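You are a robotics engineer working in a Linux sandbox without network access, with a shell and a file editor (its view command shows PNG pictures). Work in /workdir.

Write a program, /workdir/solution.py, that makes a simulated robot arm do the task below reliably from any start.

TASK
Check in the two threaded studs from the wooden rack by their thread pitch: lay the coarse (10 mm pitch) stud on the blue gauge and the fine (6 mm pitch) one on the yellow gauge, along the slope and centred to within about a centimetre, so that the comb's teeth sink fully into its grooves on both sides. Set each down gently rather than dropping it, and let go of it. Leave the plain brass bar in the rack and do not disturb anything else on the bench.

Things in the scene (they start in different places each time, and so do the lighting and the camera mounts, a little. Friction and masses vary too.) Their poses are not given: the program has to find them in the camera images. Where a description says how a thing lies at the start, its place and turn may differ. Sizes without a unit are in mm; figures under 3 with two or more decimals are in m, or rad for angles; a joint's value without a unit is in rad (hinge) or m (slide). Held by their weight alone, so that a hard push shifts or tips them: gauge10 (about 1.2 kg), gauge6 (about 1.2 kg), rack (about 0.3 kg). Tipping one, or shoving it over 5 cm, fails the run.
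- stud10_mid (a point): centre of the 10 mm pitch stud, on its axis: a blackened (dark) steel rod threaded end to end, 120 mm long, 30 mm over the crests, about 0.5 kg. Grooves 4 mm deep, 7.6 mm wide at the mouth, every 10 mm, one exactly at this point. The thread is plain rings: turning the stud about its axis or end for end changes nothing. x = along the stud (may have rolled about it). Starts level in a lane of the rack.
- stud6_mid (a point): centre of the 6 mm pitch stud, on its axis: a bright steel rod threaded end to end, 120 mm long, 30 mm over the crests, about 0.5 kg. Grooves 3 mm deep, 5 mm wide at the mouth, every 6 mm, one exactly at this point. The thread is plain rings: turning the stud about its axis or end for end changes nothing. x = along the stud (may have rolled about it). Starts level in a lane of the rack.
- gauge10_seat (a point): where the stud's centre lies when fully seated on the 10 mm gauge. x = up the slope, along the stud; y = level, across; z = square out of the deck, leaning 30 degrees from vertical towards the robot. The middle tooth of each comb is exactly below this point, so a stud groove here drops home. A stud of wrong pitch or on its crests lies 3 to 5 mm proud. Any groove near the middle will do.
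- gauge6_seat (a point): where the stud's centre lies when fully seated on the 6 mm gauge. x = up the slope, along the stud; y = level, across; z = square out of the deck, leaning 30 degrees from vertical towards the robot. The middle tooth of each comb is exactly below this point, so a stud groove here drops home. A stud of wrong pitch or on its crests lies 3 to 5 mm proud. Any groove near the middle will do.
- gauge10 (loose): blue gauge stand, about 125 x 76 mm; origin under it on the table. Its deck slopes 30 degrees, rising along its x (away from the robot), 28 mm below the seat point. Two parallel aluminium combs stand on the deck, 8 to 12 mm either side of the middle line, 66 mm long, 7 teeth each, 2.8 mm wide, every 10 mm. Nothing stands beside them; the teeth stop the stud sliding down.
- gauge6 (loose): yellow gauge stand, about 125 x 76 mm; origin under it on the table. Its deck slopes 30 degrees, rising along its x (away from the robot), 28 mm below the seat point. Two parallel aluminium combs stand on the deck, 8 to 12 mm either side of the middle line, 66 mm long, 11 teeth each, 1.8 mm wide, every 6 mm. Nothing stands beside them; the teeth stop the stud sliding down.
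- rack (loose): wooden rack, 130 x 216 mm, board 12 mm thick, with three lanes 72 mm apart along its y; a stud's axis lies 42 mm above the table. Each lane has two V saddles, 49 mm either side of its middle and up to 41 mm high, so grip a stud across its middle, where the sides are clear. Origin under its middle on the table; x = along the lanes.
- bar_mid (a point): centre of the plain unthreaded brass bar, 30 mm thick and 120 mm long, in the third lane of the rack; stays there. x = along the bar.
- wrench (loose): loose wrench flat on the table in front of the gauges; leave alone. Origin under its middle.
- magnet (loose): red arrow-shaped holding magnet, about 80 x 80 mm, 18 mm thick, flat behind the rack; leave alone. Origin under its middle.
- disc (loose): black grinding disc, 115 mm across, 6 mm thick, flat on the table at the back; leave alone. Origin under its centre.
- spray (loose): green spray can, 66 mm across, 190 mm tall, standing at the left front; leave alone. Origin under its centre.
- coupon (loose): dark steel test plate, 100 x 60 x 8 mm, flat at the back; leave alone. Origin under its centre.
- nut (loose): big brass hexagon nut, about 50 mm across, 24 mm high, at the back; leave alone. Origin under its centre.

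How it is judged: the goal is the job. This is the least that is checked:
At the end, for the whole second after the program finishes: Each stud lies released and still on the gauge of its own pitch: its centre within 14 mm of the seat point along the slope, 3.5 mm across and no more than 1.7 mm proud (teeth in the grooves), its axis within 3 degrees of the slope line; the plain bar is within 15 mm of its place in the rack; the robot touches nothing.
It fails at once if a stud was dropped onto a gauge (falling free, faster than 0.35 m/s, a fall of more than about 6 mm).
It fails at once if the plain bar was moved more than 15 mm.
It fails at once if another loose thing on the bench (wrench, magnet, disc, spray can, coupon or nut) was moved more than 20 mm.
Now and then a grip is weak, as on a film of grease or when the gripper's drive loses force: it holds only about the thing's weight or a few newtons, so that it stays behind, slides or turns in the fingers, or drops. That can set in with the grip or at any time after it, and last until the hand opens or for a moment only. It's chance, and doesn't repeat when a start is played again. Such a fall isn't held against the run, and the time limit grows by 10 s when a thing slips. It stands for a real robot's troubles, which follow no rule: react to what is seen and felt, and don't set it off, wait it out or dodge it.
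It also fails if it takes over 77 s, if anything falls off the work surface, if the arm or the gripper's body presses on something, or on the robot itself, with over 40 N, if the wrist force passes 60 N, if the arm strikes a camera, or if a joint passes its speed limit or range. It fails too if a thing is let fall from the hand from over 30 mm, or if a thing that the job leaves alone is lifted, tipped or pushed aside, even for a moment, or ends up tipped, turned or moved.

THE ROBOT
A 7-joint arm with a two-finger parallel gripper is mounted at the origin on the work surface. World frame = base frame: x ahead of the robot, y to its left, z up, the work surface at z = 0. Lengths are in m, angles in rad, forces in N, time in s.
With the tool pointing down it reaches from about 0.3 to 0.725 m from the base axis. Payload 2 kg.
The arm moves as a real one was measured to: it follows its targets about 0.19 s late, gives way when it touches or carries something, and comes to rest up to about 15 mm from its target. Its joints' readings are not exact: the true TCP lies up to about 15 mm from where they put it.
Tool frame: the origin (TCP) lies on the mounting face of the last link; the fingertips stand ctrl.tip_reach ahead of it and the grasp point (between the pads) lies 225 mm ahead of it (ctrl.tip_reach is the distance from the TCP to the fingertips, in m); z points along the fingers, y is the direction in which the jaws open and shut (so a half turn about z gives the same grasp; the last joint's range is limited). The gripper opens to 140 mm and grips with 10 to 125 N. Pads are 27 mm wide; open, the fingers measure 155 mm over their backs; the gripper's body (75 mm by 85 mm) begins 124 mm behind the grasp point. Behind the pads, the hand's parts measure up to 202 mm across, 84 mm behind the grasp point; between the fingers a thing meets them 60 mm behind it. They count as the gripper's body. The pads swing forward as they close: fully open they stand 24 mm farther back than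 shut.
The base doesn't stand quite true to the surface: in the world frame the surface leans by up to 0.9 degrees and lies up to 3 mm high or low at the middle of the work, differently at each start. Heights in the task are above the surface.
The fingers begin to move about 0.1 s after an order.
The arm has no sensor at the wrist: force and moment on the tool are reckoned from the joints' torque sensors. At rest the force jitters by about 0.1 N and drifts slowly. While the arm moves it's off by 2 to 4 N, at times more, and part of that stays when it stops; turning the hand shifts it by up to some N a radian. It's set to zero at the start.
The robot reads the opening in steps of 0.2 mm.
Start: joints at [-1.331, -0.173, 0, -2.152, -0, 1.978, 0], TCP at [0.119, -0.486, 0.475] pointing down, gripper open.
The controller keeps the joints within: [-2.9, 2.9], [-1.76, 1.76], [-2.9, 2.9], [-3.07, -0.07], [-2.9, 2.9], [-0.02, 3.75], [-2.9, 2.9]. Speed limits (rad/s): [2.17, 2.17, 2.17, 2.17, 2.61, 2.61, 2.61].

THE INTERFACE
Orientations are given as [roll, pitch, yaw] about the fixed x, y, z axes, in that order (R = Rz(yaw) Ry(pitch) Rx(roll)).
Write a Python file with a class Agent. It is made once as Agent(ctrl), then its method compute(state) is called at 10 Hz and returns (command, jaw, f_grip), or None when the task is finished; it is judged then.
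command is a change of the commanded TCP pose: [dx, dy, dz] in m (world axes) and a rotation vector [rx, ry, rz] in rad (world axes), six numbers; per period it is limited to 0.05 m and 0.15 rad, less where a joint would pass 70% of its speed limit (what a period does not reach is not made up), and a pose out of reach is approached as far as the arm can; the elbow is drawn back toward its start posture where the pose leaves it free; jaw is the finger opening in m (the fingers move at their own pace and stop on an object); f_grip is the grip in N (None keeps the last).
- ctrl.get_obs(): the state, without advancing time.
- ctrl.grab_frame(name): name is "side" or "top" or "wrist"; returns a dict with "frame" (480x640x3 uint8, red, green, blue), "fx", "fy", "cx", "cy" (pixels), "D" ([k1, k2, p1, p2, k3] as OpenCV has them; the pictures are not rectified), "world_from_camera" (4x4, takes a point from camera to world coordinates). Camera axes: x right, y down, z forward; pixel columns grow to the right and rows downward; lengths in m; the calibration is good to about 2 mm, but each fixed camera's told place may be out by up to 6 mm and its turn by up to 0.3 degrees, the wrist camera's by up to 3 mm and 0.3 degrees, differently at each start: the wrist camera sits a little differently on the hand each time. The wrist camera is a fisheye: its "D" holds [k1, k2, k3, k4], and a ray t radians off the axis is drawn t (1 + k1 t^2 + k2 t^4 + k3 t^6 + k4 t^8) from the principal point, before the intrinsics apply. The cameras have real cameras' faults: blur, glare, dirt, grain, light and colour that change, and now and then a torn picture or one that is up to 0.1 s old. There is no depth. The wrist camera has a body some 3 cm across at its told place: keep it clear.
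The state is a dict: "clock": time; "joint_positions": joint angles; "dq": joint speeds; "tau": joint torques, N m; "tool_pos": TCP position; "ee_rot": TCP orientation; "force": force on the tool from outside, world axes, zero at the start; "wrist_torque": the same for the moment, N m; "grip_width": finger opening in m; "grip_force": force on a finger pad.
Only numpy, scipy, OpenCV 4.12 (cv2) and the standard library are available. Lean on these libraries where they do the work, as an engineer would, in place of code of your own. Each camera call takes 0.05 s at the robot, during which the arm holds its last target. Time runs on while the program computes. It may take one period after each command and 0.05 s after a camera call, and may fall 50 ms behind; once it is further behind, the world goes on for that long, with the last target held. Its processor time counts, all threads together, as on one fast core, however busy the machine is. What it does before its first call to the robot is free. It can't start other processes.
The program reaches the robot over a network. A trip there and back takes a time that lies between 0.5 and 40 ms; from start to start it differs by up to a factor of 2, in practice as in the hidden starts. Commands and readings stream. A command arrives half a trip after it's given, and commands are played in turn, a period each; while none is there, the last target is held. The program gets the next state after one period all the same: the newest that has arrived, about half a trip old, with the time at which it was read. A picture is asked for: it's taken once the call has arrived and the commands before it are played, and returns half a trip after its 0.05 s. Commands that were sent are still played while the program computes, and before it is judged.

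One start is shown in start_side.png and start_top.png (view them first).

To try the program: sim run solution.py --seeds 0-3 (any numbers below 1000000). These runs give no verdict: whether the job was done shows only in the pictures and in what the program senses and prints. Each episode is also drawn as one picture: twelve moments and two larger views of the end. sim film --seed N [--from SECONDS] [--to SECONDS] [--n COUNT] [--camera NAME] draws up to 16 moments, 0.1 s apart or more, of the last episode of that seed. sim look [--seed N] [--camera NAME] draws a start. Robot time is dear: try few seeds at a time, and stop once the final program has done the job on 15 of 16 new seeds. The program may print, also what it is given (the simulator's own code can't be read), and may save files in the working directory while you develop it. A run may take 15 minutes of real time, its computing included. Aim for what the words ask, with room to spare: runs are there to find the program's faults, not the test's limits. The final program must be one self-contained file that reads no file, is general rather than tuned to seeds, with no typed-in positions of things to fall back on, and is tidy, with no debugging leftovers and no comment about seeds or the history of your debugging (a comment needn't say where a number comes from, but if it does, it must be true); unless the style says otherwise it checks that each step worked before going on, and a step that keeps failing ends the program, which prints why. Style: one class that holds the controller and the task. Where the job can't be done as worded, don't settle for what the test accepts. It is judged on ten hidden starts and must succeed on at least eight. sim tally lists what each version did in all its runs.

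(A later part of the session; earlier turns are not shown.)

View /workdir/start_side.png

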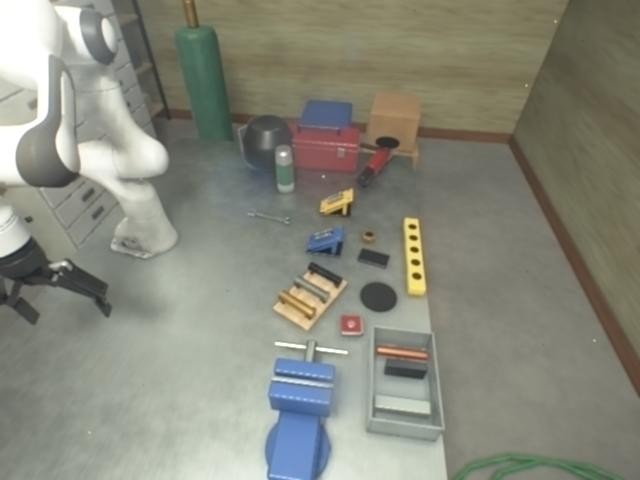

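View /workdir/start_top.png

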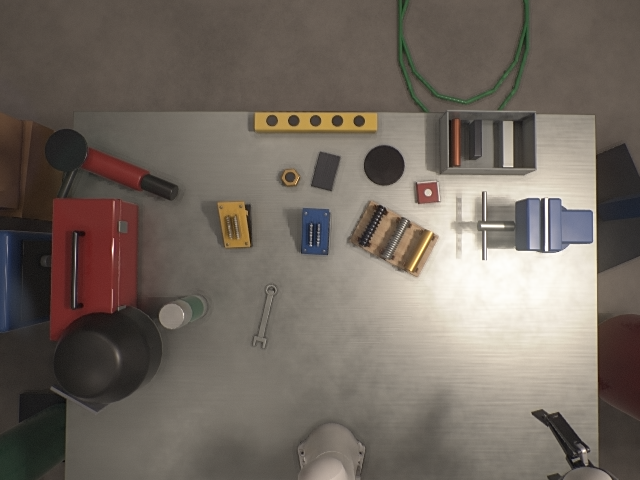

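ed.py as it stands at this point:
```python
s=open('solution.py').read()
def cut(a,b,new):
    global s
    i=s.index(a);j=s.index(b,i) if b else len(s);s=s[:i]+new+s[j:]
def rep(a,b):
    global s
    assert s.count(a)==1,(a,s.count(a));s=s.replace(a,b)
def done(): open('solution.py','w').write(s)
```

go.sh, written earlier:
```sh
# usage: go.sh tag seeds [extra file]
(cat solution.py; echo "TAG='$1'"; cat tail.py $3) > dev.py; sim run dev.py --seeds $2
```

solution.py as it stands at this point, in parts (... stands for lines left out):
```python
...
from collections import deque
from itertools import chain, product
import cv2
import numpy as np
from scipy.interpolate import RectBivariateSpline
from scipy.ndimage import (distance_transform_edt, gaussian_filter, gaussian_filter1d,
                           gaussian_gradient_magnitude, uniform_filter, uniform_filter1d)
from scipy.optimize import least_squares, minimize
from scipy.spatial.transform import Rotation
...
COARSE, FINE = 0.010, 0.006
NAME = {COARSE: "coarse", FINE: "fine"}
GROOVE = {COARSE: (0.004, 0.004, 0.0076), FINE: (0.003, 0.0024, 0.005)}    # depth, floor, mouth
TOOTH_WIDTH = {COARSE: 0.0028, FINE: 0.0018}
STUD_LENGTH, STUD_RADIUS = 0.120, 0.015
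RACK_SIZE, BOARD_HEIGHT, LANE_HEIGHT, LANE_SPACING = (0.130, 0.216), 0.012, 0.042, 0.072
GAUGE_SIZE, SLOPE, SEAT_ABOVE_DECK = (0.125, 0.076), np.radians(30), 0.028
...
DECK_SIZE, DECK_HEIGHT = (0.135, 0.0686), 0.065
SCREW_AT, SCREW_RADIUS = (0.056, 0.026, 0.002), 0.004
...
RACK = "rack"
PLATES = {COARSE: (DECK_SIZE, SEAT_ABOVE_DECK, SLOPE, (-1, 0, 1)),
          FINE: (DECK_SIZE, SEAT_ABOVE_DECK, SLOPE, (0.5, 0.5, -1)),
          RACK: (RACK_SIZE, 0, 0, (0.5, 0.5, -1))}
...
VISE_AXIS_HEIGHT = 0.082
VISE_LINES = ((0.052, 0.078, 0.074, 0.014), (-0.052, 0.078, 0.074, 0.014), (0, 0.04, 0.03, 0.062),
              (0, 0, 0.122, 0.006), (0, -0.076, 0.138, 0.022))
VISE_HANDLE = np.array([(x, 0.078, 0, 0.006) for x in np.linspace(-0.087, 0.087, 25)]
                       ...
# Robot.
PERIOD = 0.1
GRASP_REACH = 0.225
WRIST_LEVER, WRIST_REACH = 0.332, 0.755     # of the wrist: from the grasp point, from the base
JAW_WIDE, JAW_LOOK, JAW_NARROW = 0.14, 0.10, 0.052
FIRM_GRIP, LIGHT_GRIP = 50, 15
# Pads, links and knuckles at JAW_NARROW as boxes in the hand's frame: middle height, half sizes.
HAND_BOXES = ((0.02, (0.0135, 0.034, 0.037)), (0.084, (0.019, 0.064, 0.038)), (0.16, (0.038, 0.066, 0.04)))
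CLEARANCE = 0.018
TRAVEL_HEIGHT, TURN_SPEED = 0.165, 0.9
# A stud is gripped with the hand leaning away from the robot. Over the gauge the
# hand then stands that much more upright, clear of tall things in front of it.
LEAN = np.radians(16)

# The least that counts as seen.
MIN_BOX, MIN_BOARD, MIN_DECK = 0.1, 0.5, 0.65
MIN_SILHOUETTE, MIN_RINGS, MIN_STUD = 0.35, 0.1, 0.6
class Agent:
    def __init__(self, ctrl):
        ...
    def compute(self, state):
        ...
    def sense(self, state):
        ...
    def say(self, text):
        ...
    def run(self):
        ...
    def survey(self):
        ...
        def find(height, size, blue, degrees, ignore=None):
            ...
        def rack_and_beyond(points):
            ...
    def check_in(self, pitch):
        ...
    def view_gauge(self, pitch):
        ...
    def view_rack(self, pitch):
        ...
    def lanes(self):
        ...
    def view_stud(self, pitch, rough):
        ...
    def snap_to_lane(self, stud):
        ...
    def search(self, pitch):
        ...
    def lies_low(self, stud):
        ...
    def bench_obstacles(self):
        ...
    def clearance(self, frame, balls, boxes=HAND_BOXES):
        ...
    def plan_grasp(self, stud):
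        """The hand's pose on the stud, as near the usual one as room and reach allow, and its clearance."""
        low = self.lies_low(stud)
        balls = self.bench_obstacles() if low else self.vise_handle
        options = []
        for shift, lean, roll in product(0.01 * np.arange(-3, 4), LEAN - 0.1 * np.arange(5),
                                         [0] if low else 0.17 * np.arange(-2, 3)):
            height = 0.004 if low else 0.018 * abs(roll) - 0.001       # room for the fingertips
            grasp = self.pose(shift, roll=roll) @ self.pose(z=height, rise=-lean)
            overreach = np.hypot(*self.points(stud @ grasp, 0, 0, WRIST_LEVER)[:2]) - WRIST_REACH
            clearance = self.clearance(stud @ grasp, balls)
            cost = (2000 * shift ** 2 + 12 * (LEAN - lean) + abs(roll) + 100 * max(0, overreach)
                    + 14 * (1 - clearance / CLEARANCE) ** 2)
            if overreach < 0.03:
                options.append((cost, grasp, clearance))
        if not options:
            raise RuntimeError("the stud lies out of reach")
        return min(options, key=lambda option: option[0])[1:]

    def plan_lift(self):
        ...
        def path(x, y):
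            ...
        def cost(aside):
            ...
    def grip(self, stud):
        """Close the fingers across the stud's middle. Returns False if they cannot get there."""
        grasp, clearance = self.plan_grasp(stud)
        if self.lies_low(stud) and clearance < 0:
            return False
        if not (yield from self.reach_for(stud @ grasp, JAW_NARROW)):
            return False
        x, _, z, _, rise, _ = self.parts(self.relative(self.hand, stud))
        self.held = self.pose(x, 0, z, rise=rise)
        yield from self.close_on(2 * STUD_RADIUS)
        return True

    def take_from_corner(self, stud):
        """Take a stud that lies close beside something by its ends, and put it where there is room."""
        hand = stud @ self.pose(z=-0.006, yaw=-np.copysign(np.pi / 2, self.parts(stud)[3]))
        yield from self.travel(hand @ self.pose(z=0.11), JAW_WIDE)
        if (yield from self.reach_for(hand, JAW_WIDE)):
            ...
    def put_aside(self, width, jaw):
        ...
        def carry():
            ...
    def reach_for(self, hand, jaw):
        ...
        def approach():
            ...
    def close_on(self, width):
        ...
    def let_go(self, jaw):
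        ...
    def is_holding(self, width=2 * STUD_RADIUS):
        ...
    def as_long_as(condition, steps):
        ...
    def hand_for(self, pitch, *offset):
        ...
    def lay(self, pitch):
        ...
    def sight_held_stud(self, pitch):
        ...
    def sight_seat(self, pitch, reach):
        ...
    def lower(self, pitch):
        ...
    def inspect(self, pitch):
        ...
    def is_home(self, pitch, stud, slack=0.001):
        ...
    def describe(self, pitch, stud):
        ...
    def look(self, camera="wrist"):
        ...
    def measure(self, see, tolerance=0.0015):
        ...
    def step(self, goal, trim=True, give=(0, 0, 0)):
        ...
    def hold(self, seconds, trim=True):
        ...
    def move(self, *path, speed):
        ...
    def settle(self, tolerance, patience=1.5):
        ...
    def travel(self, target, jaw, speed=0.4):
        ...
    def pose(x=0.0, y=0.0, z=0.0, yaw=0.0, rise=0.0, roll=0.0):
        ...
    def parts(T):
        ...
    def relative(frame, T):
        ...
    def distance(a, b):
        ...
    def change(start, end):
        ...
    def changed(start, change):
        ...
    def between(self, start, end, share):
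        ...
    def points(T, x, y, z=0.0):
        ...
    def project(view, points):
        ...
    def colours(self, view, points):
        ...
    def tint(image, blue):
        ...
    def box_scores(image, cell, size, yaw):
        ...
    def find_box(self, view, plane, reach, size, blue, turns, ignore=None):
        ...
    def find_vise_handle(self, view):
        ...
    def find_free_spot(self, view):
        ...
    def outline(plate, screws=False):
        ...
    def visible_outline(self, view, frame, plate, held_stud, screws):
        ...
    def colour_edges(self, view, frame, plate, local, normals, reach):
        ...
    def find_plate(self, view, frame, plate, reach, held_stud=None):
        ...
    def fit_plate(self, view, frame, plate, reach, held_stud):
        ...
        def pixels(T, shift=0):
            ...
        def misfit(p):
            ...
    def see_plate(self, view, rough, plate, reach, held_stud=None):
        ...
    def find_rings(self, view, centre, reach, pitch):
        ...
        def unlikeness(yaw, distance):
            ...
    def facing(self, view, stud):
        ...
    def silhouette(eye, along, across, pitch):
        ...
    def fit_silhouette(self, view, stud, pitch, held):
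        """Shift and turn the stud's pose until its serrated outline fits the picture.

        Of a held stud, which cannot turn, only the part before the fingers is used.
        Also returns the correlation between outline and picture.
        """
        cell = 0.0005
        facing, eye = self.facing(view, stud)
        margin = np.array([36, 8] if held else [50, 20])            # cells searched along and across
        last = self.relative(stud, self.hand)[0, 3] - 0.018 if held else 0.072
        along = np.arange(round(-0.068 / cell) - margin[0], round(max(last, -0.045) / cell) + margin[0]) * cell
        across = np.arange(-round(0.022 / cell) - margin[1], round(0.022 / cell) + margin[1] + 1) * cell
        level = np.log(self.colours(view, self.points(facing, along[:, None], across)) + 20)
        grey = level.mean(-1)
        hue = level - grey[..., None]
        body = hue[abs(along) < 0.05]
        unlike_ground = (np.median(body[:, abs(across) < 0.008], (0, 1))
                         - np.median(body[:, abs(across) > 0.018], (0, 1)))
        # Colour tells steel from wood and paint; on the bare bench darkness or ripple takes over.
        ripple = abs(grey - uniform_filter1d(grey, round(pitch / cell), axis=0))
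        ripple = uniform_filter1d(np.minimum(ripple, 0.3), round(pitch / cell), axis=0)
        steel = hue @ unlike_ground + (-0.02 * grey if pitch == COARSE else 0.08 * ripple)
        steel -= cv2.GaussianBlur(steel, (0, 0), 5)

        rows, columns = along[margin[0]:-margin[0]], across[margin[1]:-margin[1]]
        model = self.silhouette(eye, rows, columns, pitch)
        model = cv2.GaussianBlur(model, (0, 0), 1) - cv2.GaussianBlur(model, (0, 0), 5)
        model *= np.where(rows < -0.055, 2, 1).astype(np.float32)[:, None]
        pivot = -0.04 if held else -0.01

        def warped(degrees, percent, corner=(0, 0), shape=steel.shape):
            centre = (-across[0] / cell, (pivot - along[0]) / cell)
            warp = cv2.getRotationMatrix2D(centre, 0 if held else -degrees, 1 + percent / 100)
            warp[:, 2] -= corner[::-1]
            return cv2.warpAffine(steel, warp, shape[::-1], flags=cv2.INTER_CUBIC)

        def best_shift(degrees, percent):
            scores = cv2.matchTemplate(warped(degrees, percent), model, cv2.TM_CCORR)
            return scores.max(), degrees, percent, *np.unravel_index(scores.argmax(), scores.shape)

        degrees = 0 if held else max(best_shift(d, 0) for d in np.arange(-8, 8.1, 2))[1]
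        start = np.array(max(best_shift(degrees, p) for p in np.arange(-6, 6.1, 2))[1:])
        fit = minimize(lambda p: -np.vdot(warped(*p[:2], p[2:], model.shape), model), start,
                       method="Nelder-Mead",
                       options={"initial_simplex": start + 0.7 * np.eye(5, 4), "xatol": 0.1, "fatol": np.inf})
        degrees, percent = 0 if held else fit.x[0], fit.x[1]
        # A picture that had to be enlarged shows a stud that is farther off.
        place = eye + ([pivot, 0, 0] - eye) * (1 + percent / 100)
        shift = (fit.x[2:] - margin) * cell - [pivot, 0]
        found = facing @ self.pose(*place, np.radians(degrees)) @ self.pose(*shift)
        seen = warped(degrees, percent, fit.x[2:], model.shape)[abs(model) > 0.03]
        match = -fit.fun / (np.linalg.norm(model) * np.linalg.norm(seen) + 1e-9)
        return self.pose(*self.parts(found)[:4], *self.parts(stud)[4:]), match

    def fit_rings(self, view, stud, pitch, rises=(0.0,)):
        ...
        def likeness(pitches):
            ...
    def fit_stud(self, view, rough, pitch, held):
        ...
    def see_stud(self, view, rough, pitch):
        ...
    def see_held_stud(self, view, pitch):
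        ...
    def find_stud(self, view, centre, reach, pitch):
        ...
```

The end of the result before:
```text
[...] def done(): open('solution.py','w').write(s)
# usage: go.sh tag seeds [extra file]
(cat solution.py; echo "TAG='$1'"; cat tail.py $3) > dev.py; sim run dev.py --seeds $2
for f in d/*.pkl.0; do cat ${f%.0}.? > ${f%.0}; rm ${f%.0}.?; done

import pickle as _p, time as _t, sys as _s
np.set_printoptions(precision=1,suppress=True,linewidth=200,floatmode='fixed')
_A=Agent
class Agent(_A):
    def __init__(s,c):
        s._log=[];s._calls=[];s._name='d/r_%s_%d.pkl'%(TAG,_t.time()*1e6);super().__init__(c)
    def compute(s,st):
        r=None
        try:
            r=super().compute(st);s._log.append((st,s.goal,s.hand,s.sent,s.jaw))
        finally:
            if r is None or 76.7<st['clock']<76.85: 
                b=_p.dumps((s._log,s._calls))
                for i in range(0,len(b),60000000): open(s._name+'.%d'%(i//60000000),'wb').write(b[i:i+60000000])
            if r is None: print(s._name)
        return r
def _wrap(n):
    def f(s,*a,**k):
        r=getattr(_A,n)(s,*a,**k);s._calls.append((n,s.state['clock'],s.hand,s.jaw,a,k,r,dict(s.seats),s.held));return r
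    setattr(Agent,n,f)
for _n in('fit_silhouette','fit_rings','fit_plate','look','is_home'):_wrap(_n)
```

```bash
cd /workdir && cat > e.py <<'EOF'
from ed import *
rep('''        options = []
        for shift, lean, roll in product(0.01 * np.arange(-3, 4), LEAN - 0.1 * np.arange(5),
                                         [0] if low else 0.17 * np.arange(-2, 3)):
''','''        shifts = np.linspace(-1, 1, 7) * (0.03 if low else 0.015)      # keeps the pads off the saddles
        rolls = [0] if low else 0.17 * np.arange(-2, 3)
        options = []
        for shift, lean, roll in product(shifts, LEAN - 0.1 * np.arange(5), rolls):
''')
rep('''        yield from self.close_on(2 * STUD_RADIUS)
        return True
''','''        yield from self.close_on(2 * STUD_RADIUS)
        # Pads that press hard while wider apart than the stud have caught something beside it.
        if self.state["grip_width"] > 2 * STUD_RADIUS and self.state["grip_force"] > 0.7 * FIRM_GRIP:
            yield from self.let_go(JAW_NARROW)
            yield from self.move(self.goal @ self.pose(z=0.12), speed=0.2)
            return False
        return True
''')
rep('''        along = np.arange(round(-0.068 / cell) - margin[0], round(max(last, -0.045) / cell) + margin[0]) * cell
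        across = np.arange(-round(0.022 / cell) - margin[1], round(0.022 / cell) + margin[1] + 1) * cell
''','''        first, last, side = (round(d / cell) for d in (-0.068, max(last, -0.045), 0.022))
        along = np.arange(first - margin[0], last + margin[0]) * cell
        across = np.arange(-side - margin[1], side + margin[1] + 1) * cell
''')
rep('''        fit = minimize(lambda p: -np.vdot(warped(*p[:2], p[2:], model.shape), model), start,
                       method="Nelder-Mead",
                       options={"initial_simplex": start + 0.7 * np.eye(5, 4), "xatol": 0.1, "fatol": np.inf})
''','''        options = {"initial_simplex": start + 0.7 * np.eye(5, 4), "xatol": 0.1, "fatol": np.inf}
        fit = minimize(lambda p: -np.vdot(warped(*p[:2], p[2:], model.shape), model), start,
                       method="Nelder-Mead", options=options)
''')
rep('''HAND_BOXES = ((0.02, (0.0135, 0.034, 0.037)), (0.084, (0.019, 0.064, 0.038)), (0.16, (0.038, 0.066, 0.04)))
''','''HAND_BOXES = ((0.02, (0.0135, 0.034, 0.037)),
              (0.084, (0.019, 0.064, 0.038)),
              (0.16, (0.038, 0.066, 0.04)))
''')
done()
EOF
python3 e.py; awk 'length>106{print FNR": "length}' solution.py; python3 - <<'EOF'
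import ast,re
s=open('/workdir/solution.py').read()
t=ast.parse(s)
names=[n.name for n in ast.walk(t) if isinstance(n,ast.FunctionDef)]+[n.id for n in ast.walk(t) if isinstance(n,ast.Name) and isinstance(n.ctx,ast.Store)]+[a.name for n in ast.walk(t) if isinstance(n,(ast.Import,ast.ImportFrom)) for a in n.names]
print([n for n in set(names) if len(re.findall(r'\b'+n+r'\b',s))<2])
EOF
python3 tr.py d/r_j_1799223353346366.pkl 0 1 | head -3; cat tr.py; sim tally | tail -15; du -sh d
```

```bash
cd /workdir && bash go.sh k 9,11
```

```text
201: 107
247: 107
257: 108
321: 109
333: 108
683: 107
['numpy', 'compute', '__init__']
0.0 [ 119.8 -482.6  249.4] [-1.2 -2.4  0.2  0.0  0.0 -0.3] trim [0.0 0.0 0.0] [0.0 0.0 0.0] 139.9 0
0.4 [ 123.1 -475.6  248.6] [-4.5 -9.5  1.0  0.1  0.1 -1.0] trim [0.0 0.0 0.0] [-0.1 -0.1 -0.0] 139.9 0
0.5 [ 128.5 -464.2  247.5] [-10.0 -20.8   2.0   0.2   0.3  -2.2] trim [0.0 0.0 0.0] [-0.5 -0.4 -0.1] 121.9 0
from rep import *
log,calls=pickle.load(open(sys.argv[1],'rb'));t0,t1=map(float,sys.argv[2:4])
for st,g,h,s,j in log[::int((sys.argv[4:] or [1])[0])]:
    if t0<=st['clock']<=t1: print('%.1f'%st['clock'],(A.parts(g)*U)[:3],(A.change(g,h)*U),'trim',(A.change(g,s)*U)[:3],st['force'],'%.1f %.0f'%(st['grip_width']*1e3,st['grip_force']))
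versions 1-4: 6 runs
version 5, dev.py: 1 runs, on seeds 0; peak wrist force 18 N, highest fall 0 mm, largest shift of a thing to be left alone 6 mm
version 6, dev.py: 5 runs, on seeds 8-11,54; peak wrist force 11 N, highest fall 0 mm, largest shift of a thing to be left alone 3 mm
version 7, dev.py: 4 runs, on seeds 12-15; peak wrist force 13 N, highest fall 82 mm, largest shift of a thing to be left alone 6 mm
version 8, dev.py: 4 runs, on seeds 13,16-18; peak wrist force 13 N, highest fall 79 mm, largest shift of a thing to be left alone 28 mm
version 9, dev.py: 1 runs, on seeds 13; peak wrist force 8 N, highest fall 81 mm, largest shift of a thing to be left alone 0 mm
version 10, dev.py: 4 runs, on seeds 19-22; peak wrist force 10 N, highest fall 88 mm, largest shift of a thing to be left alone 16 mm
version 11, dev.py: 1 runs, on seeds 22; peak wrist force 10 N, highest fall 50 mm, largest shift of a thing to be left alone 14 mm
version 12, dev.py: 1 runs, on seeds 21; peak wrist force 11 N, highest fall 89 mm, largest shift of a thing to be left alone 7 mm
version 13, dev.py: 2 runs, on seeds 23-24; peak wrist force 10 N, highest fall 35 mm, largest shift of a thing to be left alone 6 mm
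version 14, dev.py: 1 runs, on seeds 22; peak wrist force 20 N, highest fall 18 mm, largest shift of a thing to be left alone 0 mm
version 15, dev.py: 1 runs, on seeds 24; peak wrist force 10 N, highest fall 23 mm, largest shift of a thing to be left alone 5 mm
version 16, dev.py: 1 runs, on seeds 9; peak wrist force 14 N, highest fall 13 mm, largest shift of a thing to be left alone 146 mm
The program as it stands hasn't run.
232M	d
```

```text
seed 9: ran (56.72 s, 0.3 s of it while the program computed)
  peaks (forces smoothed over 0.04 s; joint_speed as a share of its limit): {'wrist_N': 12.42, 'joint_speed': 0.56}
  printed:
     29.8 s: the coarse stud lies -2.0 mm along, -0.4 mm across, -2.6 mm above and 0.1 degrees off the seat
     55.4 s: the fine stud lies -1.1 mm along, 0.1 mm across, -2.2 mm above and -0.1 degrees off the seat
     55.4 s: both studs are checked in
    d/r_k_1799223673629093.pkl
seed 11: ran (51.3 s, 0.18 s of it while the program computed)
  peaks (forces smoothed over 0.04 s; joint_speed as a share of its limit): {'wrist_N': 8.13, 'joint_speed': 0.56}
  printed:
     26.7 s: the fine stud lies -2.0 mm along, -0.3 mm across, -2.5 mm above and -0.1 degrees off the seat
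     50.0 s: the coarse stud lies -2.1 mm along, 0.1 mm across, -2.9 mm above and 0.1 degrees off the seat
     50.0 s: both studs are checked in
    d/r_k_1799223674619533.pkl
seed 9 drawn, picture: /workdir/pics/film_34_9.png
seed 11 drawn, picture: /workdir/pics/film_34_11.png
2 run
```

View /workdir/pics/film_34_9.png

```bash
cd /workdir && sim tally | tail -3; python3 - <<'EOF'
import pickle,glob,numpy as np
for f in sorted(glob.glob('d/r_k*.pkl')):
    log,calls=pickle.load(open(f,'rb'))
    print(f)
    pj=1
    for i,(st,g,h,s,j) in enumerate(log):
        F=np.linalg.norm(st['force'])
        if F>8: print('  F %.1f'%st['clock'],np.round(st['force'],1),np.round(h[:3,3]*1e3),j)
        if j==0 and pj>0: print('close',[(round(l[0]['grip_width']*1e3,1),round(l[0]['grip_force'])) for l in log[i:i+6]])
        pj=j
EOF
```

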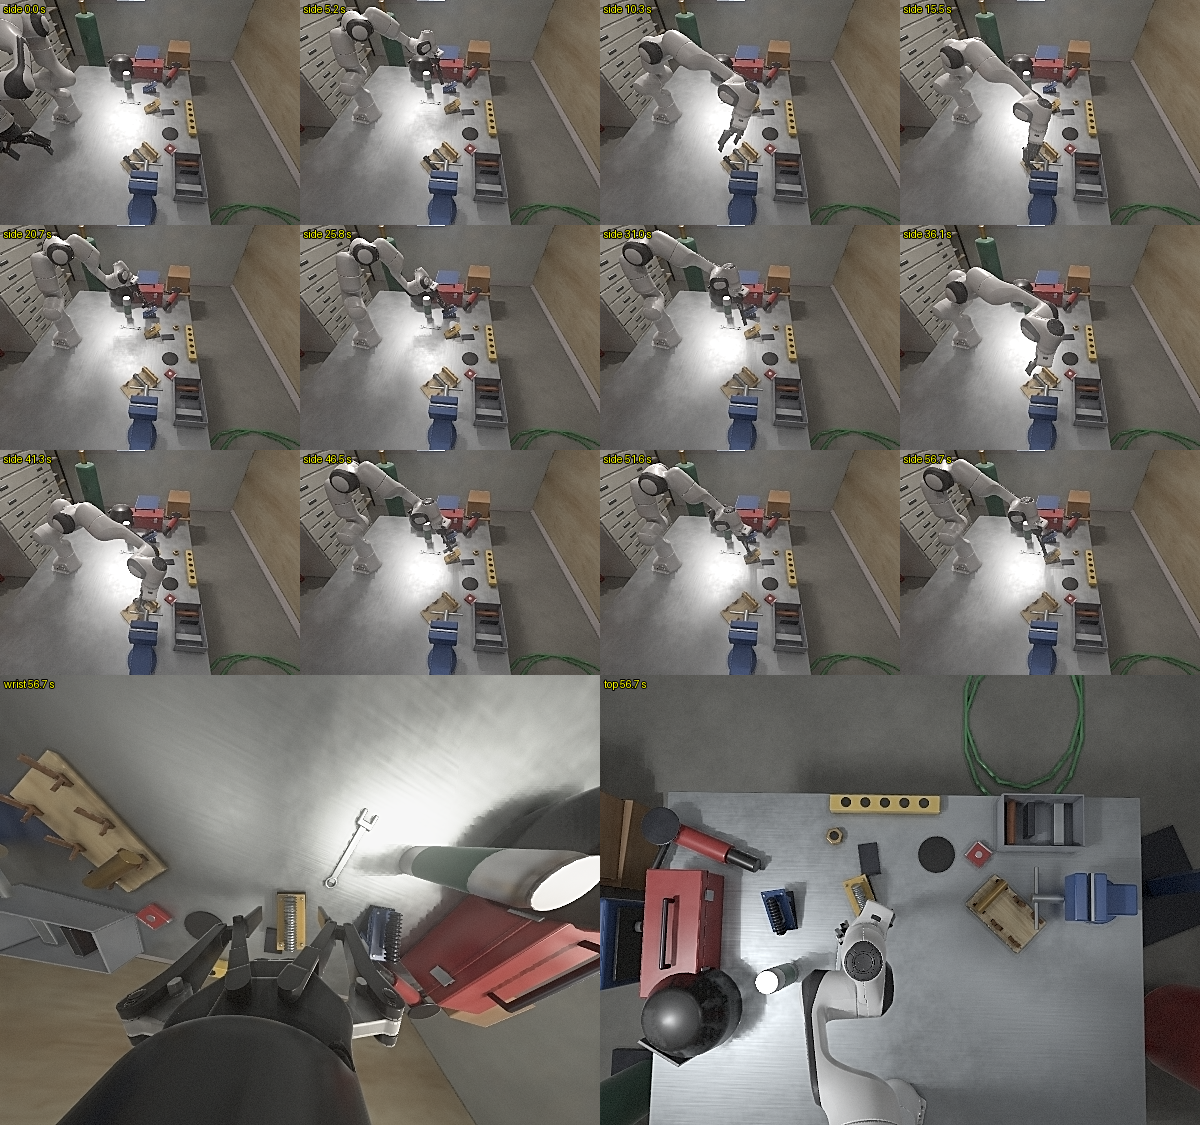

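```text
version 16, dev.py: 1 runs, on seeds 9; peak wrist force 14 N, highest fall 13 mm, largest shift of a thing to be left alone 146 mm
version 17, dev.py: 2 runs, on seeds 9,11; peak wrist force 12 N, highest fall 0 mm, largest shift of a thing to be left alone 0 mm
The program as it stands hasn't run.
d/r_k_1799223673629093.pkl
close [(31.0, 0), (28.0, 25), (26.7, 49), (26.7, 49), (26.7, 49), (26.7, 49)]
  F 15.4 [ 1.7  4.  -6.9] [ 529. -384.   57.] 0.0
  F 15.6 [ 2.2  3.3 -7.5] [ 524. -396.   68.] 0.0
  F 15.8 [-0.2  6.5 -8. ] [ 512. -407.   76.] 0.0
  F 15.9 [ 1.   3.5 -8.4] [ 506. -414.   82.] 0.0
  F 16.5 [ 0.1  2.1 -8.1] [ 478. -445.  116.] 0.0
  F 16.6 [-0.1  0.1 -9.8] [ 477. -445.  119.] 0.0
  F 16.7 [-0.6  1.3 -8.5] [ 475. -444.  126.] 0.0
  F 16.8 [-1.7  0.1 -8.2] [ 475. -443.  137.] 0.0
  F 17.2 [ 0.2  0.9 -8. ] [ 482. -392.  151.] 0.0
  F 18.5 [-1.   3.1 -8. ] [519.  58. 152.] 0.0
  F 19.4 [-2.2  3.3 -7. ] [535. 312. 153.] 0.0
  F 20.0 [-3.2  4.7 -6.6] [541. 346. 118.] 0.0
  F 20.4 [-3.7  3.9 -6.7] [546. 353. 120.] 0.0
close [(31.0, 0), (28.0, 27), (27.0, 50), (27.0, 50), (27.0, 50), (27.0, 49)]
  F 42.1 [ 0.1  1.1 -8.4] [ 576. -331.   63.] 0.0
  F 42.9 [ 0.7  0.9 -7.9] [ 557. -311.  116.] 0.0
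  F 43.0 [ 1.1  1.2 -8.1] [ 555. -310.  119.] 0.0
  F 43.1 [ 0.1  1.4 -9.3] [ 554. -309.  126.] 0.0
  F 43.2 [-0.7  0.8 -8.1] [ 554. -307.  138.] 0.0
  F 46.3 [-3.9  4.2 -5.9] [603. 107. 126.] 0.0
  F 46.4 [-4.5  3.4 -5.9] [605. 108. 129.] 0.0
  F 46.5 [-3.9  3.5 -6.4] [607. 108. 130.] 0.0
  F 46.9 [-4.4  3.1 -6.1] [608. 108. 132.] 0.0
  F 50.9 [-4.8  4.2 -4.8] [607. 104.  85.] 0.0
d/r_k_1799223674619533.pkl
close [(31.0, 0), (28.0, 26), (26.9, 49), (26.9, 49), (26.9, 49), (26.9, 49)]
  F 14.1 [ 2.9 -0.8 -8.2] [ 531. -276.   52.] 0.0
close [(31.0, 0), (28.0, 28), (27.0, 49), (27.0, 49), (27.0, 49), (27.0, 49)]
  F 38.0 [ 2.3 -0.4 -8. ] [ 509. -346.   41.] 0.0
  F 38.1 [ 3.1  0.5 -9. ] [ 511. -348.   50.] 0.0
  F 38.2 [ 3.4 -0.2 -9.5] [ 512. -348.   70.] 0.0
```

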